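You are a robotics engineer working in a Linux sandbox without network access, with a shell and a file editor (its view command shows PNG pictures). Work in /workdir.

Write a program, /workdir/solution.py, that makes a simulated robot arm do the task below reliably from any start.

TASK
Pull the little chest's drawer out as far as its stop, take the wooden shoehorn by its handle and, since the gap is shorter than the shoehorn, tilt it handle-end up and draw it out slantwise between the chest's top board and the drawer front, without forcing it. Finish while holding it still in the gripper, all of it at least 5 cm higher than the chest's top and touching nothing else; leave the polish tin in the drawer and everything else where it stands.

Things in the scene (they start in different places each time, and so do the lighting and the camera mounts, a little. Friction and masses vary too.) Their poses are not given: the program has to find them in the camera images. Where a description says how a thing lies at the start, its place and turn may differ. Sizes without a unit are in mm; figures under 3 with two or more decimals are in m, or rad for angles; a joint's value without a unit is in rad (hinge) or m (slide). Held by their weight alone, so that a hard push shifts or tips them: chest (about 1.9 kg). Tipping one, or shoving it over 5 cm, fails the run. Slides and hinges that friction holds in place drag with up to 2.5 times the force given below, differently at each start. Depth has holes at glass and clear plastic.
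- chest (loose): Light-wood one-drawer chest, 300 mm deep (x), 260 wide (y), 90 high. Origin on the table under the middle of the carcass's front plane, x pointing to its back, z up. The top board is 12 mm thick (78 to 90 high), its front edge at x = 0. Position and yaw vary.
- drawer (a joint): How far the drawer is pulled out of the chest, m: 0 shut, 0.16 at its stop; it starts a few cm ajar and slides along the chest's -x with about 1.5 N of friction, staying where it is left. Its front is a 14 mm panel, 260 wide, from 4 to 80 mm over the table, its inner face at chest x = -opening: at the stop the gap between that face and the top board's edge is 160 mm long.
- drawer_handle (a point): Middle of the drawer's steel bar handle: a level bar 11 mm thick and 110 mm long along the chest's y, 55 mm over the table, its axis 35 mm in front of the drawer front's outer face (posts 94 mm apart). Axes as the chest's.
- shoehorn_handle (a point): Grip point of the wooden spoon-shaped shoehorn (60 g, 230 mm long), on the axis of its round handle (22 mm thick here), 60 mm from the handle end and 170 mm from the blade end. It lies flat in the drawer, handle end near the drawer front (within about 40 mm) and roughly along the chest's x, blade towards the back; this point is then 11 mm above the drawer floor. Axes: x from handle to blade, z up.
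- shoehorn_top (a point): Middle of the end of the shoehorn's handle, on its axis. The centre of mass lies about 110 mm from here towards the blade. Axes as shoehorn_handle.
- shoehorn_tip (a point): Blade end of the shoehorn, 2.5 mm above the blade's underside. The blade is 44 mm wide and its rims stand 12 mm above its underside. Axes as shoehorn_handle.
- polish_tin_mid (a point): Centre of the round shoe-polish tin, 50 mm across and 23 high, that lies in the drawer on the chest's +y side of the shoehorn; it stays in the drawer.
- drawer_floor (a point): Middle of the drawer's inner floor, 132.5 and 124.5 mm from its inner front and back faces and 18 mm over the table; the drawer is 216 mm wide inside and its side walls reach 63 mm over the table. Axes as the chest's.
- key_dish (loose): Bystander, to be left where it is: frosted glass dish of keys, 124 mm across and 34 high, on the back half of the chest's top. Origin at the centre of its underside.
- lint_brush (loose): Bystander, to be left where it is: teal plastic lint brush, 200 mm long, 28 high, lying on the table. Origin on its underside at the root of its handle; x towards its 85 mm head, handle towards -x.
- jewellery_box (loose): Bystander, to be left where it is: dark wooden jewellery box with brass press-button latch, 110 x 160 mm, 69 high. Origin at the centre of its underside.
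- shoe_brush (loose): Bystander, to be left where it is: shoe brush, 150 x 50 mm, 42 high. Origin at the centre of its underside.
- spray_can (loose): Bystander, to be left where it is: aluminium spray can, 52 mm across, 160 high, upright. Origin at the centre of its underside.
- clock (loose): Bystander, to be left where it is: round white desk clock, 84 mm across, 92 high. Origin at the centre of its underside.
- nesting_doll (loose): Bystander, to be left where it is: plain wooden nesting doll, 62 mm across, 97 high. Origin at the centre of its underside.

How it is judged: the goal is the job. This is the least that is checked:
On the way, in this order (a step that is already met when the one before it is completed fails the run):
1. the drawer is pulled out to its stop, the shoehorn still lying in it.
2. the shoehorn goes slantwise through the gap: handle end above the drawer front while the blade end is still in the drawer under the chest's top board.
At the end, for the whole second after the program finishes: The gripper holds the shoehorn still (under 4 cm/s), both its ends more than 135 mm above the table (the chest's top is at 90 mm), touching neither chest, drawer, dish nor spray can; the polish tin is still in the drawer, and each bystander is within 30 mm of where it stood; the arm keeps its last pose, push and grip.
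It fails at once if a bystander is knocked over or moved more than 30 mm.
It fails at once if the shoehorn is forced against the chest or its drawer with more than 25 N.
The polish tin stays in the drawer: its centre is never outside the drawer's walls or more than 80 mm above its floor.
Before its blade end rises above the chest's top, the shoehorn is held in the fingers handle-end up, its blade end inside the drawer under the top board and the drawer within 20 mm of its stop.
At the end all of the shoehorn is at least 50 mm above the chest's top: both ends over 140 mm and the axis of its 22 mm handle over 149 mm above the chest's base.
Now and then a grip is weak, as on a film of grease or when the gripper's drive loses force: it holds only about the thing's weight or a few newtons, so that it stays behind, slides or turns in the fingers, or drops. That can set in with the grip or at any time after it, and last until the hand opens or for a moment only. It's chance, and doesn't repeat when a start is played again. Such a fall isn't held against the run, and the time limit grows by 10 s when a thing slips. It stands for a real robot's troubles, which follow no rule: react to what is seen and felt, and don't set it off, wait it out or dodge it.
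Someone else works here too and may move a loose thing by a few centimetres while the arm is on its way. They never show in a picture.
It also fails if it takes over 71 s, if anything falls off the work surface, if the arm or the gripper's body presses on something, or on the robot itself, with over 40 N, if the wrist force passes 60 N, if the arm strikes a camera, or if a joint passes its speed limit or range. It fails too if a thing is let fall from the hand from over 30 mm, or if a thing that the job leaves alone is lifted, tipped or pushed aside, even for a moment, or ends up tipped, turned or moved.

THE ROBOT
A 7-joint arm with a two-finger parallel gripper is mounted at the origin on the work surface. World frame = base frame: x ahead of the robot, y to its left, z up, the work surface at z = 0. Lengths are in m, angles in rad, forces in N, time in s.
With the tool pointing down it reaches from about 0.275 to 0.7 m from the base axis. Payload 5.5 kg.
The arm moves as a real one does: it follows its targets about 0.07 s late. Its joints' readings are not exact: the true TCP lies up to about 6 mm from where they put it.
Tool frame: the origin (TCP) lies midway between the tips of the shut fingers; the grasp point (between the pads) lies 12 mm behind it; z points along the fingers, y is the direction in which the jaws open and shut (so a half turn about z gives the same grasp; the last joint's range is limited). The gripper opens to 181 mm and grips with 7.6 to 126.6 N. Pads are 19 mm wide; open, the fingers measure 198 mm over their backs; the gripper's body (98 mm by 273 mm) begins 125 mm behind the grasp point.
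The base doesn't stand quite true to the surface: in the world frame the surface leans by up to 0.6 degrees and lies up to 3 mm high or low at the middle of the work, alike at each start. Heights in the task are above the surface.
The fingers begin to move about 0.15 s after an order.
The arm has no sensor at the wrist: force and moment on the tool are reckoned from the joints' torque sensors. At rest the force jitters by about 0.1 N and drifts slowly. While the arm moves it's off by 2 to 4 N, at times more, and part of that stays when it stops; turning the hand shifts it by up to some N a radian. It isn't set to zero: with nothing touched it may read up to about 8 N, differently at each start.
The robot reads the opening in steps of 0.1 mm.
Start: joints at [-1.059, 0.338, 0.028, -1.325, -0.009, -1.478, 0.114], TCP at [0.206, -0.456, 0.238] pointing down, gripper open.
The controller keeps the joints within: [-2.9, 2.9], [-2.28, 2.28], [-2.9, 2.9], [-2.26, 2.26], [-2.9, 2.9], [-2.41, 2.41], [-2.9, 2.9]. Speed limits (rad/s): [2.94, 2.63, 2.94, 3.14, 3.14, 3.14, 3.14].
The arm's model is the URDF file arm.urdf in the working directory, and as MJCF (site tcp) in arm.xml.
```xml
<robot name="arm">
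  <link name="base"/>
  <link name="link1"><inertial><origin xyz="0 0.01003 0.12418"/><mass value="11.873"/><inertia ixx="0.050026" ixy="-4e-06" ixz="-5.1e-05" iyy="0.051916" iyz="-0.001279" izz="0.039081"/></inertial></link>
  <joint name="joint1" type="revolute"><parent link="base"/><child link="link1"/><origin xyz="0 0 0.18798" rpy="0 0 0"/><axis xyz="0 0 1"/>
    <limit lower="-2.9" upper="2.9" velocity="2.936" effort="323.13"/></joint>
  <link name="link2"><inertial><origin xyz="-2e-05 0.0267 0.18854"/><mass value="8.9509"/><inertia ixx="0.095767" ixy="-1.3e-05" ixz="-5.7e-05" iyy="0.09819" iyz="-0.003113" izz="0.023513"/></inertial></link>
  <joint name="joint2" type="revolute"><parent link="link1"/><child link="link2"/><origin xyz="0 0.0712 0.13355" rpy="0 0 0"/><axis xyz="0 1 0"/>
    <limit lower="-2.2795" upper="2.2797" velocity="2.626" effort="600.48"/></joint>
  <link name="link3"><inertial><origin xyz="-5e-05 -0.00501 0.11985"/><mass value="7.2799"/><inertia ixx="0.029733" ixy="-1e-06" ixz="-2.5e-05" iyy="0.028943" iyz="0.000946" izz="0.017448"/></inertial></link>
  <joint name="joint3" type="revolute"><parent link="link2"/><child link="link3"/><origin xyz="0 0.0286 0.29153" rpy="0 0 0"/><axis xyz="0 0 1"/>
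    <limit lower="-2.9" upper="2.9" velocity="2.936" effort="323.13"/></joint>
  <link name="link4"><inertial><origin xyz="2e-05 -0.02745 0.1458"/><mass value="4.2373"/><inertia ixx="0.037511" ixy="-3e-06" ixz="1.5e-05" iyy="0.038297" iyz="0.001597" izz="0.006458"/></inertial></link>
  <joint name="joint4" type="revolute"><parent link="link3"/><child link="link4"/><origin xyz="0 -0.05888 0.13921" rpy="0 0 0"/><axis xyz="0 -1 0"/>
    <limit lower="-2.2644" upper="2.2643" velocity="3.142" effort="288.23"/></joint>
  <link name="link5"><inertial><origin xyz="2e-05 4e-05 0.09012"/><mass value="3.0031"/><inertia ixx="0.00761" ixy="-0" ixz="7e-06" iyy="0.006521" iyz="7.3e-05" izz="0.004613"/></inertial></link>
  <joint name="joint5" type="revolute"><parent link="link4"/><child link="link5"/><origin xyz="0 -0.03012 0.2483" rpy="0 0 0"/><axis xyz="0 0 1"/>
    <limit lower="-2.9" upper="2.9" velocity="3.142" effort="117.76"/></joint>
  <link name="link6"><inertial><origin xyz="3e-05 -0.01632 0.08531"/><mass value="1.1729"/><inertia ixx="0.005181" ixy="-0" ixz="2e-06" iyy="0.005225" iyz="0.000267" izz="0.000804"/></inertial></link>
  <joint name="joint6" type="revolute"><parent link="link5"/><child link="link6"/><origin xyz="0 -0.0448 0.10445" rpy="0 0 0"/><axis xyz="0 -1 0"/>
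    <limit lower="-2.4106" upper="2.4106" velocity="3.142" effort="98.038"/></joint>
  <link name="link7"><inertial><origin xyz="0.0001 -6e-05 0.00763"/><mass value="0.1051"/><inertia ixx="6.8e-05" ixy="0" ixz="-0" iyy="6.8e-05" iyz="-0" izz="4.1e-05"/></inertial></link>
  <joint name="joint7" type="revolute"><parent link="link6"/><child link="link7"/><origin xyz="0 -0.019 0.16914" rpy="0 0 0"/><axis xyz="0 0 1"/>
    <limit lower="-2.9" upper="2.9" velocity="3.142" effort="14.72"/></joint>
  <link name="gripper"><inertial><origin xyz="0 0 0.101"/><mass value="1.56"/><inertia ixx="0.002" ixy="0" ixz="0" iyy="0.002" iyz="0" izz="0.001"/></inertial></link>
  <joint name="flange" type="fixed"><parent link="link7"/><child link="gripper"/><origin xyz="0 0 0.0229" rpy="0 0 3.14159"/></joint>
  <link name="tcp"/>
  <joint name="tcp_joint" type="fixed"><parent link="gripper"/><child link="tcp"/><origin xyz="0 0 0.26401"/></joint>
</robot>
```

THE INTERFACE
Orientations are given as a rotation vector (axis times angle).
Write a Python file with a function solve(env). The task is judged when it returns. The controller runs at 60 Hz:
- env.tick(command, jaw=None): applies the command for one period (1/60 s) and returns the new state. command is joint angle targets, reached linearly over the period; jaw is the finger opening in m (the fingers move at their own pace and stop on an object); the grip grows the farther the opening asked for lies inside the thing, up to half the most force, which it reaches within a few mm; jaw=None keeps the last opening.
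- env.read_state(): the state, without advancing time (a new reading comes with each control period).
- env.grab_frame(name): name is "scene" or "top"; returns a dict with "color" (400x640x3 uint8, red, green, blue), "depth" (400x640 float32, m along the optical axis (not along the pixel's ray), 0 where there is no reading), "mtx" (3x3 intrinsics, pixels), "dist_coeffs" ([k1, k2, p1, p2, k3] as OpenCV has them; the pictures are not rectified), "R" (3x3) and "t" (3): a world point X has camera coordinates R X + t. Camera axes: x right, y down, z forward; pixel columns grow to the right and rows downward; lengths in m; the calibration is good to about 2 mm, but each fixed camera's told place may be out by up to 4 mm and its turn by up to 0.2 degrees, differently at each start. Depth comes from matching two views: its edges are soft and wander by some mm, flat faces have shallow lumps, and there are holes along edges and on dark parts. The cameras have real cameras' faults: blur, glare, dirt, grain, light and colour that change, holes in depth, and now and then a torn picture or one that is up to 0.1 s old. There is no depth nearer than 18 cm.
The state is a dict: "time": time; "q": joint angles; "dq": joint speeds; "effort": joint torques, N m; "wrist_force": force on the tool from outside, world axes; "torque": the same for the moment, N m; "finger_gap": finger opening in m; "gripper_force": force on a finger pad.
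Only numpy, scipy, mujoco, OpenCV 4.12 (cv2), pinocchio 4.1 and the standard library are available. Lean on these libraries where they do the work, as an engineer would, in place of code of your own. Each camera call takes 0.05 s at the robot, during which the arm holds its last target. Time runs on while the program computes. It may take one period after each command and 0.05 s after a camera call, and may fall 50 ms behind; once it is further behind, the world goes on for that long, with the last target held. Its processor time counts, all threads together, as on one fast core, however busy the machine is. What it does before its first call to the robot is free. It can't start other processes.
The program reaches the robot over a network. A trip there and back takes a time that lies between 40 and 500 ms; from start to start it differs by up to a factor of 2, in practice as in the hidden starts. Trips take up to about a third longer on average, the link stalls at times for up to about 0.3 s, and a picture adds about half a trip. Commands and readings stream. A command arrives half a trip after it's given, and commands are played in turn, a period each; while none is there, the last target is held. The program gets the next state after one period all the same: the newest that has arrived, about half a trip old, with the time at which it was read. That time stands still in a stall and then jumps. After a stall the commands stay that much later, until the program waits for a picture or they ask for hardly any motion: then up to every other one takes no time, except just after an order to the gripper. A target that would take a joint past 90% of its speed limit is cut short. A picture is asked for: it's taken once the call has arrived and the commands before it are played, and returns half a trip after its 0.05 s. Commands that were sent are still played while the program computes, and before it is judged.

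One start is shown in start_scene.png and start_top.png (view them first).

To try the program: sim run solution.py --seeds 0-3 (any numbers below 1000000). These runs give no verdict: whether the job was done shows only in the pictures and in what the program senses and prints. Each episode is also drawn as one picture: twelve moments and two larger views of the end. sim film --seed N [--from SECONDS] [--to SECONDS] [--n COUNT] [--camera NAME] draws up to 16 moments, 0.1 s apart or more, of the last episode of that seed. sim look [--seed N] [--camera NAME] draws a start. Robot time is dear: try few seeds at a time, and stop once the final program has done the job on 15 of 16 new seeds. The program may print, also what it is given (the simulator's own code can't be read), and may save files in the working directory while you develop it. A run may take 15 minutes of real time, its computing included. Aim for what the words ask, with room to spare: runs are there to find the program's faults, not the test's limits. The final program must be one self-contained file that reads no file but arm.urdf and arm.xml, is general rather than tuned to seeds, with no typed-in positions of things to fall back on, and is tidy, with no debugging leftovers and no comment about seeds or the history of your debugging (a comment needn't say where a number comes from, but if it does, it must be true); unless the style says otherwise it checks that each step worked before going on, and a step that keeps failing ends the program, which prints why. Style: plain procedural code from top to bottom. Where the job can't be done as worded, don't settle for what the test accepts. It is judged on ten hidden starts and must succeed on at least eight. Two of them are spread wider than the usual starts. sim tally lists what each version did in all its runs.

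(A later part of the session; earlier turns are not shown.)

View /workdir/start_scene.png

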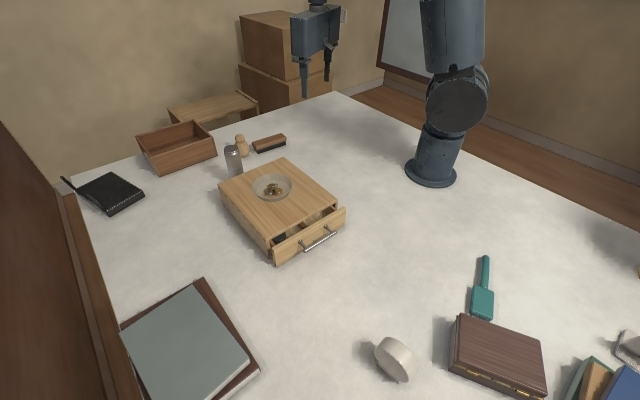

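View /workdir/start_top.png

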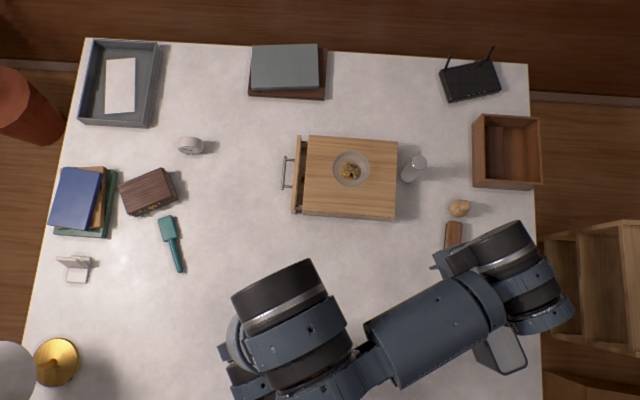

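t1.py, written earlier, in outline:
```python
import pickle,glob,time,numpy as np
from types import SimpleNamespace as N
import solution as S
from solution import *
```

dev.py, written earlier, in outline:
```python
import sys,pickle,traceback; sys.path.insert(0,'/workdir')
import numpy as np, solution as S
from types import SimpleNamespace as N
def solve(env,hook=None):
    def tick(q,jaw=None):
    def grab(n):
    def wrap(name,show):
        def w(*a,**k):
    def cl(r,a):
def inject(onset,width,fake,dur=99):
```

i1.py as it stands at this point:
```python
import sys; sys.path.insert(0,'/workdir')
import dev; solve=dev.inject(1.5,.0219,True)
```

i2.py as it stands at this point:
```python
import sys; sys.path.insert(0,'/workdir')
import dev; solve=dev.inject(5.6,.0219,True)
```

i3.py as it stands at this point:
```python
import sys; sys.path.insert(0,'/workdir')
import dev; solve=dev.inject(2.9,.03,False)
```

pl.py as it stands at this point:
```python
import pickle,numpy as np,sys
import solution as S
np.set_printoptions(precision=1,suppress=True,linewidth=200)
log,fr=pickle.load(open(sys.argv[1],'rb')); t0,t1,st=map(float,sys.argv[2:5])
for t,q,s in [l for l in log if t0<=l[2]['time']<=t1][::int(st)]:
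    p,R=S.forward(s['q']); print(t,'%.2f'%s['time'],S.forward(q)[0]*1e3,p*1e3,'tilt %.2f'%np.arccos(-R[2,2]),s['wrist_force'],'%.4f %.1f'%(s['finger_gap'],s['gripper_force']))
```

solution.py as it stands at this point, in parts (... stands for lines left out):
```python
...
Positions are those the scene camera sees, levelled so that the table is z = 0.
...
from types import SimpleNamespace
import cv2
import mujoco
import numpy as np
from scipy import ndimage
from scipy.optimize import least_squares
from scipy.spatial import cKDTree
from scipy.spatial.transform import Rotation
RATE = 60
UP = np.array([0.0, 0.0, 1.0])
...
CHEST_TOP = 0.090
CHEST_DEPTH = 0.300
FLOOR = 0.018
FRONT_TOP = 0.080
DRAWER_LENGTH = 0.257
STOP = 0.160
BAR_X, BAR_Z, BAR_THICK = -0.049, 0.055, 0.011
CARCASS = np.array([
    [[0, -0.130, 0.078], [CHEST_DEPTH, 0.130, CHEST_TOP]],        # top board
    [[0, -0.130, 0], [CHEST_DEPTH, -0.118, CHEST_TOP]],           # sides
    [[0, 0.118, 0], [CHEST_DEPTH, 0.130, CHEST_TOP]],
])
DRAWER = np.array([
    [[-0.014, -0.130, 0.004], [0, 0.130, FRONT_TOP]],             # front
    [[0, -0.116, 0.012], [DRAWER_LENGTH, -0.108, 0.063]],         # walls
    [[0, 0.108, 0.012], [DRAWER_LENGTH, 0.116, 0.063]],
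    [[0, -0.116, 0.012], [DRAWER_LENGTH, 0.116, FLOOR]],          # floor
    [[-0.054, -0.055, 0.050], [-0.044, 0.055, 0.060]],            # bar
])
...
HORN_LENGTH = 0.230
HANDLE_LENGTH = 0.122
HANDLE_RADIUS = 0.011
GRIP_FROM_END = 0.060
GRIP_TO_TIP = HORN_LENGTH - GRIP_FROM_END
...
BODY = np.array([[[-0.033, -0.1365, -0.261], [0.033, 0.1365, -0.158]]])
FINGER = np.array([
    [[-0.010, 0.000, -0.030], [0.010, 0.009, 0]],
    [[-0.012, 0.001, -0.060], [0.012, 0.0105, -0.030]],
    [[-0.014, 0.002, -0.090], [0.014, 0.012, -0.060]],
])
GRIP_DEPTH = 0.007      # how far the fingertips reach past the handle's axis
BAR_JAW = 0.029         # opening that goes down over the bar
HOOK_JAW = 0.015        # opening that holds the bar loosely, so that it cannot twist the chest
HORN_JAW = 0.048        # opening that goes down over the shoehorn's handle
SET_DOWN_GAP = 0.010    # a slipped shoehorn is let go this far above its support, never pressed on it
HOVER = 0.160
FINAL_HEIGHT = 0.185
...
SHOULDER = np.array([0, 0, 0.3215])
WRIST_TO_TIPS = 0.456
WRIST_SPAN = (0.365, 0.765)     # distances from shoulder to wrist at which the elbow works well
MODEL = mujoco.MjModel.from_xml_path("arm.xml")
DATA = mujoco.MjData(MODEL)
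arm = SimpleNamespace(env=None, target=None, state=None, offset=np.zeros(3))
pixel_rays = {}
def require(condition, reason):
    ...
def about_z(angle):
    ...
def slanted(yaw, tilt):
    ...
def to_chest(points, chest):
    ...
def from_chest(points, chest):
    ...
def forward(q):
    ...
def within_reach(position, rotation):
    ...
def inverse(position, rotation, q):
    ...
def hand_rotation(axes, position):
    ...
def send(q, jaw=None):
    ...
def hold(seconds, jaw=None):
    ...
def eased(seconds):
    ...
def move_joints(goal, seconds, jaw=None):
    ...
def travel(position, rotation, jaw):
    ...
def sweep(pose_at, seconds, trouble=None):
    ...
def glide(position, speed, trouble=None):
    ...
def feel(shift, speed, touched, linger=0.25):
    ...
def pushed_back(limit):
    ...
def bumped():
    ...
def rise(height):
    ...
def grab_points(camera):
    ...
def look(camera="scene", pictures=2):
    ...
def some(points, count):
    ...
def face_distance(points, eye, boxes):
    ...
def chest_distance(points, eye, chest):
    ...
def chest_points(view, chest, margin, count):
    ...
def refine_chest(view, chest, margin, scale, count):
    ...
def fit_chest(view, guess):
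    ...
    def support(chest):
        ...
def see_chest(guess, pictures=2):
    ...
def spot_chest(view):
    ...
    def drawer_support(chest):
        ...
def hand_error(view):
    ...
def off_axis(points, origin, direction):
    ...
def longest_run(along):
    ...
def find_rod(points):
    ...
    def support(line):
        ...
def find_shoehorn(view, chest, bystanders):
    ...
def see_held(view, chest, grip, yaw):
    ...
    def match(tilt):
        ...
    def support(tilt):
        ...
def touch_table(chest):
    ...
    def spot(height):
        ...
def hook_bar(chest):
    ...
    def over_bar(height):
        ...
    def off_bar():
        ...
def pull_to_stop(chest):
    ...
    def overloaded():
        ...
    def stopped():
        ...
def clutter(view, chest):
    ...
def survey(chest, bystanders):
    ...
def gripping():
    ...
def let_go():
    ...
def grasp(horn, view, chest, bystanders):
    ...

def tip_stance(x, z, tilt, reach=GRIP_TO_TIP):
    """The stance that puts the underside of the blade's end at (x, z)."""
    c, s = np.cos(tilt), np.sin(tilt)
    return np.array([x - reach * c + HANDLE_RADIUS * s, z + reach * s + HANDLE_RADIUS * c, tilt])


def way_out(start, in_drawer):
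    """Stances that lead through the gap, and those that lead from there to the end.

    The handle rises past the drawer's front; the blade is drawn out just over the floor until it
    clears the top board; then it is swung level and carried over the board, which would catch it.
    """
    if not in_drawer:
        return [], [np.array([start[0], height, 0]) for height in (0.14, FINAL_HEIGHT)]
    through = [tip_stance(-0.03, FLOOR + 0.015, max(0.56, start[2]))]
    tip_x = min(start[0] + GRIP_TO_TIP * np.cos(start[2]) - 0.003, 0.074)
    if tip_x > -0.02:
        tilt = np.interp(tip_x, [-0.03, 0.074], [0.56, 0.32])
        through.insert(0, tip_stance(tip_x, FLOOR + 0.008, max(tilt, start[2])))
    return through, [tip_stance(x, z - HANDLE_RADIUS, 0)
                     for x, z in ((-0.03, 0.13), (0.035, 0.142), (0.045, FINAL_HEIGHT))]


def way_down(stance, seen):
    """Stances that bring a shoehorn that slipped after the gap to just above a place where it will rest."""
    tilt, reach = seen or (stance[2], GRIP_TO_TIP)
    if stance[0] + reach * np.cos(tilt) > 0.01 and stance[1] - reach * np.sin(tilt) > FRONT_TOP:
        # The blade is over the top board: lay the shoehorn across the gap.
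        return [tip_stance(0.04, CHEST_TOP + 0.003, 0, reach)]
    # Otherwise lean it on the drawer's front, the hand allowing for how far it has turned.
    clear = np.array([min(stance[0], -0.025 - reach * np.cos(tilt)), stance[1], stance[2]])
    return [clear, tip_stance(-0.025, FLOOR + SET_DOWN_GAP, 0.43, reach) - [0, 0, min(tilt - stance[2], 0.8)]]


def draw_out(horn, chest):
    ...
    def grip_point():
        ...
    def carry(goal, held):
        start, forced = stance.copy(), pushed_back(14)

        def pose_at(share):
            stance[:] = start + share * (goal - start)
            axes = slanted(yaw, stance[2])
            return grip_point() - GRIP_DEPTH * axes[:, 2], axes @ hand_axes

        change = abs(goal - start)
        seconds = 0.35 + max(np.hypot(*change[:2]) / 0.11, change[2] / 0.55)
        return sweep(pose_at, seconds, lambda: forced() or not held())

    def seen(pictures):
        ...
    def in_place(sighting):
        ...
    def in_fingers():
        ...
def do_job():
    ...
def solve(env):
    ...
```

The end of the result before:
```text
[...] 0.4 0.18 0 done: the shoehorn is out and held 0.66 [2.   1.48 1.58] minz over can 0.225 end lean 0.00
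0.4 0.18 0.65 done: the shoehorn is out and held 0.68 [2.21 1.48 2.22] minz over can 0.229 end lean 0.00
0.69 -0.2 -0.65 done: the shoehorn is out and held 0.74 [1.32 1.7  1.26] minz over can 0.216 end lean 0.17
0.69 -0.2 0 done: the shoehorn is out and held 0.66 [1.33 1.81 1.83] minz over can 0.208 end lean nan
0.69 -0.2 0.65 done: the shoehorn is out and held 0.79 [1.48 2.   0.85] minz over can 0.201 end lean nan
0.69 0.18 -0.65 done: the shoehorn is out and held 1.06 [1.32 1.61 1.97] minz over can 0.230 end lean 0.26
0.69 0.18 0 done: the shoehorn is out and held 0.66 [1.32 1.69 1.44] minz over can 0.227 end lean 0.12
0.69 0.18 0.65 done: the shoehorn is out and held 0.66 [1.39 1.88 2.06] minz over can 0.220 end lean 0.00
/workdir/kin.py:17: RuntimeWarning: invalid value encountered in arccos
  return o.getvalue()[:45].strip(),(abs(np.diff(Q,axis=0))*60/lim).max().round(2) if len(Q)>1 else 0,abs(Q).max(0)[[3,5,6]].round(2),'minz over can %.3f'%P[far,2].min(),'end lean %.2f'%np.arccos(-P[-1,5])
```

```bash
cd /workdir; cat > t5.py <<'E'
from t1 import *
import sys
for fn in sys.argv[1:]:
    S.pixel_rays.clear(); log,fr=pickle.load(open(fn,'rb')); S.arm.offset[:]=0; c=spot_chest(vw(fr[0])); v=vw(fr[2]); c=fit_chest(v,c); by=clutter(v,c); out=[]
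    groups=[]
    for f in fr:
        if 'survey' in f['tag'] or 'grasp' in f['tag']:
            if groups and np.allclose(groups[-1][0]['target'],f['target']): groups[-1].append(f)
            else: groups.append([f])
    print(fn)
    for g in groups:
        f=g[0]; S.arm.offset[:]=f['offset']; S.arm.target=f['target']; v=vw(*g); c2=fit_chest(v,np.r_[c[:3],.16]); h=find_shoehorn(v,c2,by)
        print('  ',f['tag'][:8].ljust(8),c2,h and np.r_[to_chest(h[0],c2),(h[1]-c2[2]+3.1416)%6.2832-3.1416,h[2]])
E
OMP_NUM_THREADS=1 python3 t5.py data/run*;  mk(){ echo "import sys; sys.path.insert(0,'/workdir')
import dev; solve=dev.inject($2)" > $1; }; mk i1.py 1.4,.04,False,.3; mk i2.py 5.9,.04,False,.3; mk i3.py 3.5,.04,False,.3
sim run i1.py --seeds 9 > o1 & sim run i2.py --seeds 10 > o2 & sim run i3.py --seeds 12 >o3; wait; cat o1 o2 o3 | grep -v 'touch_table/\|hook_bar'
```

```text
data/run_10216.pkl
   /survey  [0.6358 0.129  4.6847 0.1609] [-0.0769 -0.055   0.029   0.037   0.    ]
   /grasp   [0.6359 0.1291 4.6837 0.1609] [-0.0762 -0.0551  0.029   0.0311  0.    ]
   /survey  [0.6358 0.1293 4.6816 0.1608] [-0.1291 -0.0553  0.0941  0.0277 -0.0503]
   /grasp   [0.636  0.1288 4.6834 0.1614] [-0.1299 -0.0528  0.0922  0.0714 -0.0134]
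data/run_10257.pkl
   /survey  [ 0.5725 -0.1177  4.5639  0.1619] [-0.075  -0.0515  0.029   0.0338  0.    ]
   /grasp   [ 0.5728 -0.1165  4.5608  0.1606] [-0.0748 -0.0524  0.029   0.0152  0.    ]
data/run_11793.pkl
   /survey  [0.59   0.0674 4.5882 0.1617] [-0.0783 -0.0183  0.029   0.0113  0.    ]
   /grasp   [0.5902 0.0672 4.5876 0.1616] [-0.0786 -0.0176  0.029   0.0359  0.    ]
data/run_11895.pkl
   /survey  [0.5342 0.0148 5.008  0.1611] [-0.0773 -0.0326  0.029  -0.0394  0.    ]
   /grasp   [0.5343 0.0143 5.0069 0.1613] [-0.0776 -0.0329  0.029  -0.0411  0.    ]
   /survey  [0.5342 0.0148 5.0071 0.1604] [-0.1231 -0.016   0.0787 -0.1617  0.3008]
   /grasp   [0.5342 0.0151 5.0086 0.1608] [-0.1221 -0.0159  0.0784 -0.159   0.3056]
data/run_12293.pkl
   /survey  [0.4749 0.1291 4.6729 0.1625] [-0.0841 -0.056   0.029  -0.0033  0.    ]
   /grasp   [0.4751 0.1292 4.6744 0.1623] [-0.0845 -0.0564  0.029  -0.0212  0.    ]
   /survey  [0.4748 0.1296 4.6735 0.162 ] [-0.0835 -0.0537  0.029  -0.063   0.    ]
   /grasp   [0.475  0.129  4.6723 0.1621] [-0.0845 -0.0541  0.029  -0.0606  0.    ]
data/run_4413.pkl
   /survey  [0.4593 0.1387 4.7144 0.1619] [-0.0912 -0.0336  0.029  -0.0694  0.    ]
   /grasp   [0.4594 0.1383 4.7128 0.1624] [-0.0903 -0.0344  0.029  -0.0548  0.    ]
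   /survey  [0.4593 0.1385 4.7131 0.1622] [-0.1489 -0.0248  0.0863 -0.0749  0.3532]
   /grasp   [0.4594 0.1385 4.7137 0.1621] [-0.1488 -0.025   0.0862 -0.0921  0.3401]
data/run_4743.pkl
   /survey  [ 0.4694 -0.1325  4.593   0.1613] [-0.0745 -0.0446  0.029  -0.0634  0.    ]
   /survey  [ 0.4694 -0.1327  4.5917  0.1603] [-0.078  -0.0439  0.029  -0.1231  0.    ]
data/run_6547.pkl
   /survey  [0.6014 0.129  5.1076 0.165 ] [-0.089  -0.0161  0.029   0.0121  0.    ]
   /grasp   [0.6006 0.1305 5.1088 0.1633] [-0.0872 -0.0157  0.029   0.0117  0.    ]
   /survey  [0.6014 0.1292 5.1076 0.1639] [-0.1376 -0.0123  0.0822 -0.0663  0.348 ]
   /grasp   [0.6012 0.1292 5.1095 0.1637] [-0.1374 -0.0118  0.0819 -0.0574  0.3455]
   /survey  [0.6009 0.1301 5.1089 0.1634] [-0.1341 -0.0082  0.082  -0.0753  0.3256]
   /grasp   [0.6008 0.1301 5.1096 0.1625] [-0.1332 -0.008   0.0816 -0.0741  0.3393]
data/run_8070.pkl
   /survey  [ 0.5032 -0.0229  4.8899  0.1619] [-0.0879 -0.033   0.029   0.0035  0.    ]
seed 9: ran (54.18 s, 1.47 s of it while the program computed)
  peaks (forces smoothed over 0.04 s; joint_speed as a share of its limit): {'wrist_N': 19.05, 'joint_speed': 0.66}
  printed:
      1.2 fit_chest [0.5144 0.0109 5.0024 0.0361] 
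      1.2 clutter nearest in finger lane [-0.6386 -0.6384 -0.6372] 
     10.3 touch_table [ 2.4914 -1.5042 -1.0328] 
     18.7 pull_to_stop/feel [0.4544 0.2136 0.0431] pad max 2.9 last 2.3 gap 0.0150
     20.9 pull_to_stop  pad max 2.9 last 0.0 gap 0.0220
     23.3 survey/fit_chest [0.5129 0.0122 5.0082 0.1609] 
     23.3 survey/hand_error [ 2.1 -0.7  2.7] 
     23.3 survey/find_shoehorn (array([-0.0782, -0.0115,  0.029 ]), -0.064, 0) 
     24.8 grasp/fit_chest [0.5132 0.0117 5.0071 0.1613] 
     24.8 grasp/find_shoehorn (array([-0.08  , -0.0118,  0.029 ]), -0.067, 0) 
     27.6 grasp/feel None pad max 0.0 last 0.0 gap 0.0480
     28.2 grasp True pad max 63.7 last 63.3 gap 0.0208
    the shoehorn slipped or met resistance: letting it go to take it again
     30.8 draw_out False pad max 63.3 last 0.0 gap 0.0360
     32.4 survey/fit_chest [0.513  0.0118 5.0091 0.161 ] 
     32.4 survey/hand_error [-0.5 -0.6  3.9] 
     32.4 survey/find_shoehorn (array([-0.076 , -0.0089,  0.029 ]), -0.098, 0) 
     33.9 grasp/fit_chest [0.5127 0.0127 5.0089 0.1603] 
     33.9 grasp/find_shoehorn (array([-0.0789, -0.0089,  0.029 ]), -0.094, 0) 
     36.9 grasp/feel None pad max 0.0 last 0.0 gap 0.0480
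     37.4 grasp True pad max 63.7 last 63.3 gap 0.0208
    the shoehorn slipped or met resistance: letting it go to take it again
     39.8 draw_out False pad max 63.3 last 0.0 gap 0.0360
     41.4 survey/fit_chest [0.513  0.0122 5.0076 0.1611] 
     41.4 survey/hand_error [-0.2  0.6  3.5] 
     41.4 survey/find_shoehorn (array([-0.0746, -0.0084,  0.029 ]), -0.108, 0) 
     43.0 grasp/fit_chest [0.513  0.0121 5.0085 0.1609] 
     43.0 grasp/find_shoehorn (array([-0.0751, -0.0083,  0.029 ]), -0.12, 0) 
     45.8 grasp/feel None pad max 0.0 last 0.0 gap 0.0480
     46.3 grasp True pad max 63.7 last 63.3 gap 0.0208
     50.2 draw_out/see_held (0.02000000000000035, 0.17) 
     51.6 draw_out/see_held (3.3306690738754696e-16, 0.17) 
     52.7 draw_out/see_held (3.3306690738754696e-16, 0.17) 
     52.7 draw_out True pad max 63.3 last 63.3 gap 0.0208
    done: the shoehorn is out and held
    data/run_6748.pkl
seed 9 drawn, picture: /workdir/pics/film_18_9.png
1 run
seed 10: ran (45.17 s, 1.25 s of it while the program computed)
  peaks (forces smoothed over 0.04 s; joint_speed as a share of its limit): {'wrist_N': 11.98, 'joint_speed': 0.65}
  printed:
      1.1 fit_chest [ 0.5581 -0.022   4.6223  0.0327] 
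      1.1 clutter nearest in finger lane [-0.458  -0.4578 -0.4575] 
      9.6 touch_table [-1.3462 -6.4239 -1.9146] 
     18.0 pull_to_stop/feel [0.5777 0.1899 0.043 ] pad max 2.5 last 2.2 gap 0.0150
     20.1 pull_to_stop  pad max 2.5 last 0.0 gap 0.0220
     22.4 survey/fit_chest [ 0.5582 -0.0195  4.6242  0.1616] 
     22.4 survey/hand_error [ 1.8 -2.8  3.1] 
     22.4 survey/find_shoehorn (array([-0.0802, -0.0223,  0.029 ]), -0.041, 0) 
     23.8 grasp/fit_chest [ 0.5583 -0.0194  4.6238  0.1617] 
     23.8 grasp/find_shoehorn (array([-0.0747, -0.022 ,  0.029 ]), -0.016, 0) 
     26.6 grasp/feel None pad max 0.0 last 0.0 gap 0.0480
     27.1 grasp True pad max 63.3 last 62.9 gap 0.0209
     31.0 draw_out/see_held (0.04000000000000037, 0.17) 
     32.3 draw_out/see_held (3.3306690738754696e-16, 0.17) 
     33.1 INJECT 5.9 0.04 False 0.3
     33.5 draw_out/see_held (-0.019999999999999685, 0.17) 
    the shoehorn slipped or met resistance: letting it go to take it again
     34.1 draw_out/see_held (1.5600000000000018, 0.17) 
     34.1 draw_out/way_down [array([-0.125,  0.185,  0.   ]), array([-0.1749,  0.1089, -0.37  ])] 
     35.6 draw_out False pad max 63.0 last 0.0 gap 0.0360
     37.1 survey/fit_chest [ 0.5581 -0.0186  4.6238  0.1607] 
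     37.1 survey/hand_error [-0.3  0.5  3.4] 
     37.1 survey/find_shoehorn (array([-0.1296, -0.0159,  0.0941]), 0.035, -0.061) 
     38.5 grasp/fit_chest [ 0.5581 -0.0186  4.6251  0.1607] 
     38.5 grasp/find_shoehorn (array([-0.1312, -0.0151,  0.095 ]), 0.065, -0.095) 
     41.0 grasp/feel None pad max 0.0 last 0.0 gap 0.0480
     41.5 grasp True pad max 63.4 last 62.9 gap 0.0209
     42.6 draw_out/see_held (0.02000000000000035, 0.17) 
     43.7 draw_out/see_held (-0.019999999999999685, 0.17) 
     43.7 draw_out True pad max 62.9 last 62.9 gap 0.0209
    done: the shoehorn is out and held
    data/run_11165.pkl
seed 10 drawn, picture: /workdir/pics/film_20_10.png
1 run
seed 12: ran (48.35 s, 1.23 s of it while the program computed)
  peaks (forces smoothed over 0.04 s; joint_speed as a share of its limit): {'wrist_N': 12.38, 'joint_speed': 0.65}
  printed:
      1.3 fit_chest [0.5881 0.0695 4.6444 0.0292] 
      1.3 clutter nearest in finger lane [-0.3543 -0.3537 -0.3536] 
     10.5 touch_table [-0.3766 -3.4116 -2.2869] 
     19.1 pull_to_stop/feel [0.6033 0.281  0.043 ] pad max 2.7 last 2.7 gap 0.0150
     21.3 pull_to_stop  pad max 3.5 last 0.0 gap 0.0220
     23.7 survey/fit_chest [0.5885 0.0703 4.6381 0.1617] 
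     23.7 survey/hand_error [ 2.1 -2.4  1.8] 
     23.7 survey/find_shoehorn (array([-0.0816, -0.0239,  0.029 ]), 0.006, 0) 
     25.3 grasp/fit_chest [0.589  0.0703 4.6421 0.1614] 
     25.3 grasp/find_shoehorn (array([-0.0825, -0.0238,  0.029 ]), 0.023, 0) 
     28.1 grasp/feel None pad max 0.0 last 0.0 gap 0.0480
     28.7 grasp True pad max 63.2 last 63.0 gap 0.0209
     32.2 INJECT 3.5 0.04 False 0.3
     32.6 draw_out/see_held (0.02000000000000035, 0.17) 
    the shoehorn slipped or met resistance: letting it go to take it again
     33.3 draw_out/see_held (0.9200000000000012, 0.17) 
     33.3 draw_out/way_down [array([-0.2 ,  0.13,  0.  ]), array([-0.1749,  0.1089, -0.37  ])] 
     34.9 draw_out False pad max 63.1 last 0.0 gap 0.0360
     36.6 survey/fit_chest [0.5886 0.0701 4.6395 0.1619] 
     36.6 survey/hand_error [ 0.3 -0.3  3. ] 
     36.6 survey/find_shoehorn (array([-0.1523, -0.0236,  0.0868]), 0.112, 0.364) 
     38.3 grasp/fit_chest [0.5888 0.0705 4.6362 0.1614] 
     38.3 grasp/find_shoehorn (array([-0.1508, -0.0242,  0.0863]), 0.122, 0.373) 
     40.8 grasp/feel None pad max 0.0 last 0.0 gap 0.0480
     41.4 grasp True pad max 63.1 last 63.0 gap 0.0209
     44.4 draw_out/see_held (0.02000000000000035, 0.17) 
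     45.8 draw_out/see_held (0.02000000000000035, 0.17) 
     46.9 draw_out/see_held (0.04000000000000037, 0.17) 
     46.9 draw_out True pad max 63.0 last 63.0 gap 0.0209
    done: the shoehorn is out and held
    data/run_5616.pkl
seed 12 drawn, picture: /workdir/pics/film_19_12.png
1 run
```

```bash
cd /workdir; python3 pl.py data/run_6748.pkl 28.1 29.4 4; python3 pl.py data/run_6748.pkl 37.3 38.5 4; python3 pl.py data/run_6748.pkl 0 60 1 | awk '{print}' | python3 -c "
import sys,re
prev=None
for l in sys.stdin:
    f=[float(x) for x in re.findall(r'-?\d+\.\d*',l.split('tilt')[1])][1:4]
    if prev and max(abs(a-b) for a,b in zip(f,prev))>5: print(l,end='')
    prev=f
"
```

```text
/grasp 28.11 [478.4  82.   21. ] [478.   81.8  20.5] tilt 0.00 [-7.2  1.5 -1. ] 0.0209 63.3
/grasp 28.18 [478.4  82.   21. ] [478.   81.8  20.5] tilt 0.00 [-7.4  1.2 -1.2] 0.0208 63.3
/draw_out 28.24 [478.4  82.   21.1] [478.   81.8  20.5] tilt 0.00 [-7.3  1.4 -1. ] 0.0208 63.3
/draw_out 28.31 [478.4  82.1  21.9] [477.9  81.8  20.5] tilt 0.00 [-7.1  1.6 -0.8] 0.0211 26.6
/draw_out 28.38 [478.3  82.2  22.4] [478.   81.8  20.5] tilt 0.00 [-7.2  1.5 -0.9] 0.0219 2.6
/draw_out 28.44 [478.3  82.1  22.4] [478.   81.7  20.5] tilt 0.00 [-7.3  2.2 -0.8] 0.0220 1.5
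/draw_out 28.51 [478.4  82.1  22.4] [478.   81.   20.4] tilt 0.00 [-7.2  1.9 -1.2] 0.0220 1.5
/draw_out 28.57 [478.4  82.   22.4] [477.8  80.8  20.3] tilt 0.00 [-6.8  1.8 -2.2] 0.0220 1.5
/draw_out 28.64 [478.4  82.   22.4] [477.2  80.6  20.3] tilt 0.00 [-7.   1.9 -2. ] 0.0220 1.5
/draw_out/let_go 28.71 [478.4  82.   22.4] [477.   80.6  20.3] tilt 0.00 [-7.1  1.9 -1.9] 0.0220 1.5
/draw_out/let_go 28.77 [478.4  82.   22.4] [477.   80.7  20.4] tilt 0.00 [-7.8  1.8 -2.3] 0.0220 1.5
/draw_out/let_go 28.84 [478.4  82.   22.4] [477.   81.3  20.8] tilt 0.00 [-7.6  1.8 -2.1] 0.0220 1.5
/draw_out/let_go 28.91 [478.4  82.   22.4] [477.1  81.2  21.2] tilt 0.00 [-7.6  1.6 -3. ] 0.0220 1.5
/draw_out/let_go 28.98 [478.4  82.   22.4] [477.3  81.3  21.6] tilt 0.00 [-7.7  2.  -3.5] 0.0222 0.0
/draw_out/let_go 29.03 [478.4  82.   22.4] [477.3  81.4  21.7] tilt 0.00 [-7.5  1.4 -3.3] 0.0293 0.0
/draw_out/let_go 29.11 [478.4  82.   22.4] [477.3  81.6  21.8] tilt 0.00 [-7.   1.5 -3.3] 0.0346 0.0
/draw_out/let_go 29.18 [478.4  82.   22.4] [477.3  81.6  21.8] tilt 0.00 [-7.1  1.5 -3.5] 0.0356 0.0
/draw_out/let_go 29.24 [478.4  82.   22.5] [477.2  81.7  21.8] tilt 0.00 [-7.3  1.7 -3.2] 0.0359 0.0
/draw_out/let_go 29.31 [478.4  82.   23.6] [477.2  81.7  21.8] tilt 0.00 [-7.5  1.8 -3.2] 0.0360 0.0
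/draw_out/let_go 29.38 [478.4  82.   26.3] [477.7  81.8  22. ] tilt 0.00 [-6.8  1.2 -2.7] 0.0360 0.0
/grasp 37.31 [482.1  80.8  21. ] [481.7  81.   20.9] tilt 0.00 [-7.6  2.6 -0.6] 0.0210 63.7
/grasp 37.38 [482.1  80.8  21. ] [481.7  81.   20.9] tilt 0.00 [-7.3  2.5 -1. ] 0.0208 63.3
/draw_out 37.44 [482.1  80.8  21. ] [481.7  81.1  20.9] tilt 0.00 [-7.3  2.4 -1.1] 0.0208 63.3
/draw_out 37.51 [482.   80.9  21.6] [481.7  81.   20.9] tilt 0.00 [-7.3  2.1 -1.2] 0.0208 63.3
/draw_out 37.58 [482.   81.3  23.6] [481.7  81.1  20.8] tilt 0.00 [-7.5  2.5 -1. ] 0.0208 63.3
/draw_out 37.64 [481.8  82.   27.3] [481.8  81.1  20.9] tilt 0.00 [-7.6  2.3 -1.1] 0.0208 63.3
/draw_out 37.71 [481.6  83.   32.7] [481.7  80.9  20.8] tilt 0.00 [-6.4  2.4  1.6] 0.0208 63.3
/draw_out 37.77 [481.5  83.7  36. ] [479.1  81.4  20.7] tilt 0.01 [-3.3  0.2  9.3] 0.0208 63.3
/draw_out/let_go 37.84 [481.5  83.6  36. ] [475.1  82.4  22.5] tilt 0.04 [-6.5  1.9 -2.3] 0.0208 63.3
/draw_out/let_go 37.91 [481.5  83.6  36. ] [474.2  83.   27.2] tilt 0.07 [-9.   1.6 -1.2] 0.0208 63.3
/draw_out/let_go 37.98 [481.5  83.6  36. ] [478.   80.4  31.1] tilt 0.07 [-5.3 -0.9 -0.4] 0.0208 63.3
/draw_out/let_go 38.04 [481.5  83.6  36. ] [478.7  80.4  32.2] tilt 0.07 [-7.2  2.4 -1.5] 0.0208 63.3
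/draw_out/let_go 38.11 [481.5  83.6  36. ] [478.3  80.8  32.6] tilt 0.08 [-7.4  1.2 -1.3] 0.0243 0.0
/draw_out/let_go 38.17 [481.5  83.6  36. ] [478.7  81.3  33.2] tilt 0.08 [-7.7  1.9 -2.3] 0.0328 0.0
/draw_out/let_go 38.24 [481.5  83.6  36. ] [479.7  81.7  34. ] tilt 0.08 [-7.9  0.8 -2.3] 0.0353 0.0
/draw_out/let_go 38.31 [481.5  83.6  36. ] [480.5  82.   34.7] tilt 0.08 [-7.6  1.1 -2.5] 0.0358 0.0
/draw_out/let_go 38.38 [481.5  83.6  36.4] [480.9  82.2  35.2] tilt 0.08 [-7.6  0.8 -3. ] 0.0360 0.0
/draw_out/let_go 38.44 [481.5  83.5  38.3] [481.1  82.3  35.4] tilt 0.08 [-7.4  1.  -3.1] 0.0360 0.0
/touch_table 9.62 [399.1  90.1  18.4] [399.1  90.1  -1.2] tilt 0.00 [-0.1  5.8 11. ] 0.0290 6.5
/touch_table 9.64 [399.1  90.1  21. ] [398.9  90.   -1.1] tilt 0.00 [2.8 5.3 2.2] 0.0290 1.6
/touch_table 9.66 [399.1  90.1  23.8] [398.1  89.7  -0.9] tilt 0.00 [-3.5  3.  -2.8] 0.0290 0.0
/draw_out 37.73 [481.5  83.3  34.3] [481.4  81.   20.8] tilt 0.00 [-3.5  2.5  9.5] 0.0208 63.3
/draw_out 37.74 [481.5  83.7  36. ] [480.7  81.1  20.7] tilt 0.01 [-2.   1.4 19. ] 0.0208 63.3
/draw_out 37.77 [481.5  83.7  36. ] [479.1  81.4  20.7] tilt 0.01 [-3.3  0.2  9.3] 0.0208 63.3
/draw_out 37.79 [481.5  83.6  36. ] [478.   81.7  20.9] tilt 0.02 [-5.7  2.  -2. ] 0.0208 63.3
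/draw_out 46.62 [482.8  82.3  34.3] [482.4  80.2  20.3] tilt 0.00 [-4.8 -0.7  9.8] 0.0208 63.3
/draw_out 46.65 [482.6  83.   37.8] [480.9  80.8  20.4] tilt 0.01 [-5.8  0.6  2.2] 0.0208 63.3
/draw_out 46.67 [482.6  83.4  39.6] [479.9  81.2  20.6] tilt 0.01 [-8.6  2.6 -3.1] 0.0208 63.3
```

```bash
cd /workdir; python3 - <<'E'
s=open('solution.py').read()
def rep(a,b):
    global s
    assert s.count(a)==1,(a,s.count(a)); s=s.replace(a,b)
a=s.index('def way_out'); b=s.index('def way_down')
s=s[:a]+'''def way_out(start, in_drawer):
    """Stances that lead through the gap, and those that lead from there to the end.

    It lifts straight off its support first, because the wrist answers sooner than the big joints and
    would press it down.  The handle rises past the drawer's front; the blade is drawn out just over the
    floor until it clears the top board; then it is swung level and carried over the board, which would
    catch it if the grip failed.
    """
    through = [start + [0, 0.011, 0]]
    if not in_drawer:
        return through, [np.array([start[0], height, 0]) for height in (0.14, FINAL_HEIGHT)]
    tip_x = min(start[0] + GRIP_TO_TIP * np.cos(start[2]) - 0.003, 0.074)
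    if tip_x > -0.02:
        tilt = np.interp(tip_x, [-0.03, 0.074], [0.56, 0.31])
        through.append(tip_stance(tip_x, FLOOR + 0.011, max(tilt, start[2])))
    through.append(tip_stance(-0.03, FLOOR + 0.015, max(0.56, start[2])))
    return through, [tip_stance(x, z - HANDLE_RADIUS, 0)
                     for x, z in ((-0.03, 0.13), (0.035, 0.142), (0.045, FINAL_HEIGHT))]


'''+s[b:]
rep("seconds = 0.35 + max(np.hypot(*change[:2]) / 0.11, change[2] / 0.55)","seconds = 0.45 + max(np.hypot(*change[:2]) / 0.12, change[2] / 0.55)")
open('solution.py','w').write(s)
E
cat > clr.py <<'E'
# clearances of the nominally held shoehorn along the arm's measured path
from t1 import *
import sys
for fn in sys.argv[1:]:
    S.pixel_rays.clear(); log,fr=pickle.load(open(fn,'rb')); S.arm.offset[:]=0; c=spot_chest(vw(fr[0])); v=vw(fr[2]); c=fit_chest(v,c); by=clutter(v,c)
    g=[f for f in fr if 'grasp' in f['tag']][:2]; S.arm.offset[:]=g[0]['offset']; S.arm.target=g[0]['target']; v=vw(*g); c=fit_chest(v,np.r_[c[:3],.16]); h=find_shoehorn(v,c,by)
    I=[i for i,l in enumerate(log) if l[0]=='/draw_out']; I=I[:np.flatnonzero(np.diff(I+[10**9])>1)[0]+1]
    p0,R0=forward(log[I[0]][2]['q']); A=slanted(h[1],0); s=np.linspace(-.06,.17,47)
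    pts=np.concatenate([np.c_[s,0*s,0*s-.011],np.c_[s,0*s,np.where(s<.065,.011,.001)]])@A.T+h[0]; T=(pts-p0)@R0
    rows=[]
    for i in I:
        st=log[i][2]; p,R=forward(st['q']); L=to_chest(T@R.T+p,c)
        d=lambda lo,hi: np.linalg.norm(L-np.clip(L,lo,hi),axis=1).min()
        rows.append([d([0,-1,.078],[.3,1,.09]),d([-.174,-1,0],[-.16,1,.08]),L[:,2].min()-.018,np.linalg.norm(st['wrist_force']-log[I[0]][2]['wrist_force'])/1e3])
    rows=np.array(rows)*1e3
    print(fn,'n',len(I),'board %.1f front %.1f floor(first .8s) %.1f floor(later) %.1f dF %.1f endz %.0f'%(rows[:,0].min(),rows[:,1].min(),rows[:48,2].min(),rows[48:,2].min() if len(I)>48 else 0,rows[:,3].max(),rows[-1,2]+18))
E
rm data/run_*; sim run dev.py --seeds 9,20-24 > o1; grep -v 'touch_table/fit\|touch_table/hand\|hook_bar/\|feel None\|/fit_chest\|hand_error' o1; python3 clr.py data/run_*
```

```text
seed 9: ran (37.01 s, 0.91 s of it while the program computed)
  peaks (forces smoothed over 0.04 s; joint_speed as a share of its limit): {'wrist_N': 19.48, 'joint_speed': 0.66}
  printed:
      1.2 fit_chest [0.5144 0.0109 5.0024 0.0361] 
      1.2 clutter nearest in finger lane [-0.6386 -0.6384 -0.6372] 
      9.5 touch_table/feel [0.3963 0.0914 0.0006] pad max 5.1 last 5.1 gap 0.0290
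     10.4 touch_table [ 2.3898 -0.8321 -1.0234] 
     18.8 pull_to_stop/feel [0.4538 0.2137 0.043 ] pad max 2.9 last 2.2 gap 0.0150
     20.9 pull_to_stop  pad max 2.9 last 0.0 gap 0.0220
     23.4 survey/find_shoehorn (array([-0.0756, -0.0117,  0.029 ]), -0.053, 0) 
     24.9 grasp/find_shoehorn (array([-0.0739, -0.0117,  0.029 ]), -0.082, 0) 
     28.3 grasp True pad max 63.7 last 63.3 gap 0.0208
     32.9 draw_out/see_held (3.3306690738754696e-16, 0.17) 
     34.3 draw_out/see_held (0.02000000000000035, 0.17) 
     35.6 draw_out/see_held (-0.019999999999999685, 0.17) 
     35.6 draw_out True pad max 63.3 last 63.3 gap 0.0208
    done: the shoehorn is out and held
    data/run_6748.pkl
seed 20: ran (49.36 s, 1.28 s of it while the program computed)
  peaks (forces smoothed over 0.04 s; joint_speed as a share of its limit): {'wrist_N': 16.35, 'joint_speed': 0.67}
  printed:
      0.9 fit_chest [ 0.492  -0.1331  4.8582  0.0321] 
      0.9 clutter nearest in finger lane [-0.7627 -0.7624 -0.7616] 
      8.4 touch_table/feel [ 0.3883 -0.0401  0.0013] pad max 5.9 last 5.9 gap 0.0290
      9.4 touch_table [ 1.3353  4.4786 -1.0058] 
     20.9 pull_to_stop  pad max 2.0 last 0.0 gap 0.0220
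     23.2 survey/find_shoehorn (array([-0.0662, -0.0506,  0.029 ]), 0.01, 0) 
     33.8 pull_to_stop  pad max 2.4 last 0.0 gap 0.0220
     36.1 survey/find_shoehorn (array([-0.0839, -0.0511,  0.029 ]), -0.039, 0) 
     37.6 grasp/find_shoehorn (array([-0.0826, -0.05  ,  0.029 ]), -0.019, 0) 
     40.9 grasp True pad max 62.5 last 62.1 gap 0.0210
     45.5 draw_out/see_held (0.02000000000000035, 0.17) 
     46.8 draw_out/see_held (0.02000000000000035, 0.17) 
     48.0 draw_out/see_held (3.3306690738754696e-16, 0.17) 
     48.0 draw_out True pad max 62.1 last 62.1 gap 0.0210
    done: the shoehorn is out and held
    data/run_10645.pkl
seed 21: ran (36.2 s, 0.82 s of it while the program computed)
  peaks (forces smoothed over 0.04 s; joint_speed as a share of its limit): {'wrist_N': 11.96, 'joint_speed': 0.65}
  printed:
      1.2 fit_chest [ 0.605  -0.1131  4.5898  0.0356] 
      1.2 clutter nearest in finger lane [] 
      8.5 touch_table/feel [0.5297 0.0083 0.0028] pad max 3.4 last 3.4 gap 0.0290
      9.4 touch_table [ 1.5325  0.035  -2.6815] 
     18.1 pull_to_stop/feel [0.6323 0.0978 0.043 ] pad max 3.0 last 2.7 gap 0.0150
     20.2 pull_to_stop  pad max 3.0 last 0.0 gap 0.0220
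     22.6 survey/find_shoehorn (array([-0.0755, -0.037 ,  0.029 ]), 0.051, 0) 
     24.2 grasp/find_shoehorn (array([-0.0755, -0.037 ,  0.029 ]), 0.05, 0) 
     27.5 grasp True pad max 63.7 last 63.3 gap 0.0208
     32.2 draw_out/see_held (0.02000000000000035, 0.17) 
     33.6 draw_out/see_held (3.3306690738754696e-16, 0.17) 
     34.8 draw_out/see_held (3.3306690738754696e-16, 0.17) 
     34.8 draw_out True pad max 63.3 last 63.3 gap 0.0208
    done: the shoehorn is out and held
    data/run_1378.pkl
seed 22: ran (37.73 s, 0.76 s of it while the program computed)
  peaks (forces smoothed over 0.04 s; joint_speed as a share of its limit): {'wrist_N': 23.18, 'joint_speed': 0.66}
  printed:
      1.3 fit_chest [ 0.542  -0.1231  4.9289  0.0316] 
      1.3 clutter nearest in finger lane [-0.7652 -0.7649 -0.7646] 
      9.7 touch_table/feel [ 0.4302 -0.0398 -0.0004] pad max 4.6 last 4.6 gap 0.0290
     10.6 touch_table [ 4.6619  0.4365 -1.5749] 
     19.4 pull_to_stop/feel [0.497 0.084 0.043] pad max 3.1 last 2.7 gap 0.0150
     21.5 pull_to_stop  pad max 3.1 last 0.0 gap 0.0220
     24.0 survey/find_shoehorn (array([-0.081 , -0.0128,  0.029 ]), -0.075, 0) 
     25.6 grasp/find_shoehorn (array([-0.0823, -0.012 ,  0.029 ]), -0.041, 0) 
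     28.9 grasp True pad max 63.4 last 63.0 gap 0.0209
     33.6 draw_out/see_held (0.02000000000000035, 0.17) 
     35.0 draw_out/see_held (0.02000000000000035, 0.17) 
     36.3 draw_out/see_held (0.02000000000000035, 0.17) 
     36.3 draw_out True pad max 63.1 last 63.0 gap 0.0209
    done: the shoehorn is out and held
    data/run_10323.pkl
seed 23: ran (49.87 s, 1.31 s of it while the program computed)
  peaks (forces smoothed over 0.04 s; joint_speed as a share of its limit): {'wrist_N': 18.95, 'joint_speed': 0.65}
  printed:
      1.1 fit_chest [ 0.5396 -0.0823  4.5968  0.0362] 
      1.1 clutter nearest in finger lane [-0.4898 -0.4896 -0.4895] 
      9.0 touch_table/feel [0.4622 0.0385 0.0018] pad max 5.2 last 5.2 gap 0.0290
      9.9 touch_table [ 1.9625 -1.9503 -1.7711] 
     18.2 pull_to_stop/feel [0.5653 0.1287 0.043 ] pad max 3.0 last 2.6 gap 0.0150
     20.4 pull_to_stop  pad max 3.0 last 0.0 gap 0.0220
     22.7 survey/find_shoehorn (array([-0.0753, -0.047 ,  0.029 ]), -0.008, 0) 
     24.2 grasp/find_shoehorn (array([-0.0748, -0.0465,  0.029 ]), -0.02, 0) 
     27.6 grasp True pad max 63.2 last 62.9 gap 0.0209
    the shoehorn slipped or met resistance: letting it go to take it again
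     35.0 draw_out False pad max 63.5 last 0.0 gap 0.0360
     36.5 survey/find_shoehorn (array([-0.075 , -0.0435,  0.029 ]), -0.068, 0) 
     38.0 grasp/find_shoehorn (array([-0.0743, -0.0448,  0.029 ]), -0.056, 0) 
     41.3 grasp True pad max 63.3 last 63.0 gap 0.0209
     45.9 draw_out/see_held (3.3306690738754696e-16, 0.17) 
     47.3 draw_out/see_held (3.3306690738754696e-16, 0.17) 
     48.5 draw_out/see_held (3.3306690738754696e-16, 0.17) 
     48.5 draw_out True pad max 63.0 last 63.0 gap 0.0209
    done: the shoehorn is out and held
    data/run_9799.pkl
seed 24: ran (37.43 s, 0.79 s of it while the program computed)
  peaks (forces smoothed over 0.04 s; joint_speed as a share of its limit): {'wrist_N': 19.74, 'joint_speed': 0.67}
  printed:
      1.1 fit_chest [ 0.4985 -0.0655  4.841   0.0331] 
      1.1 clutter nearest in finger lane [-0.6951 -0.6948 -0.6947] 
      9.8 touch_table/feel [ 0.3952  0.0304 -0.0012] pad max 5.8 last 5.8 gap 0.0290
     10.7 touch_table [ 3.0609 -1.2086 -1.0504] 
     19.4 pull_to_stop/feel [0.471  0.1459 0.043 ] pad max 3.1 last 3.0 gap 0.0150
     21.5 pull_to_stop  pad max 3.6 last 0.0 gap 0.0220
     24.0 survey/find_shoehorn (array([-0.0761, -0.0145,  0.029 ]), 0.004, 0) 
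     25.5 grasp/find_shoehorn (array([-0.0752, -0.0151,  0.029 ]), -0.011, 0) 
     28.8 grasp True pad max 63.7 last 63.3 gap 0.0208
     33.4 draw_out/see_held (3.3306690738754696e-16, 0.17) 
     34.8 draw_out/see_held (0.02000000000000035, 0.17) 
     36.0 draw_out/see_held (3.3306690738754696e-16, 0.17) 
     36.0 draw_out True pad max 63.3 last 63.3 gap 0.0208
    done: the shoehorn is out and held
    data/run_7350.pkl
seed 9 drawn, picture: /workdir/pics/film_26_9.png
seed 20 drawn, picture: /workdir/pics/film_26_20.png
seed 21 drawn, picture: /workdir/pics/film_26_21.png
seed 22 drawn, picture: /workdir/pics/film_26_22.png
seed 23 drawn, picture: /workdir/pics/film_26_23.png
seed 24 drawn, picture: /workdir/pics/film_26_24.png
6 run
data/run_10323.pkl n 394 board 8.6 front 13.6 floor(first .8s) -0.0 floor(later) 11.8 dF 4.4 endz 175
data/run_10645.pkl n 395 board 10.3 front 14.4 floor(first .8s) -0.0 floor(later) 10.4 dF 6.7 endz 175
data/run_1378.pkl n 395 board 7.8 front 18.1 floor(first .8s) -0.1 floor(later) 10.5 dF 4.1 endz 175
data/run_6748.pkl n 394 board 9.2 front 16.9 floor(first .8s) -0.0 floor(later) 10.5 dF 4.8 endz 175
data/run_7350.pkl n 394 board 9.4 front 17.5 floor(first .8s) -0.0 floor(later) 10.5 dF 3.9 endz 175
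data/run_9799.pkl n 323 board 2.3 front 17.4 floor(first .8s) -0.0 floor(later) 10.3 dF 4.5 endz 30
```

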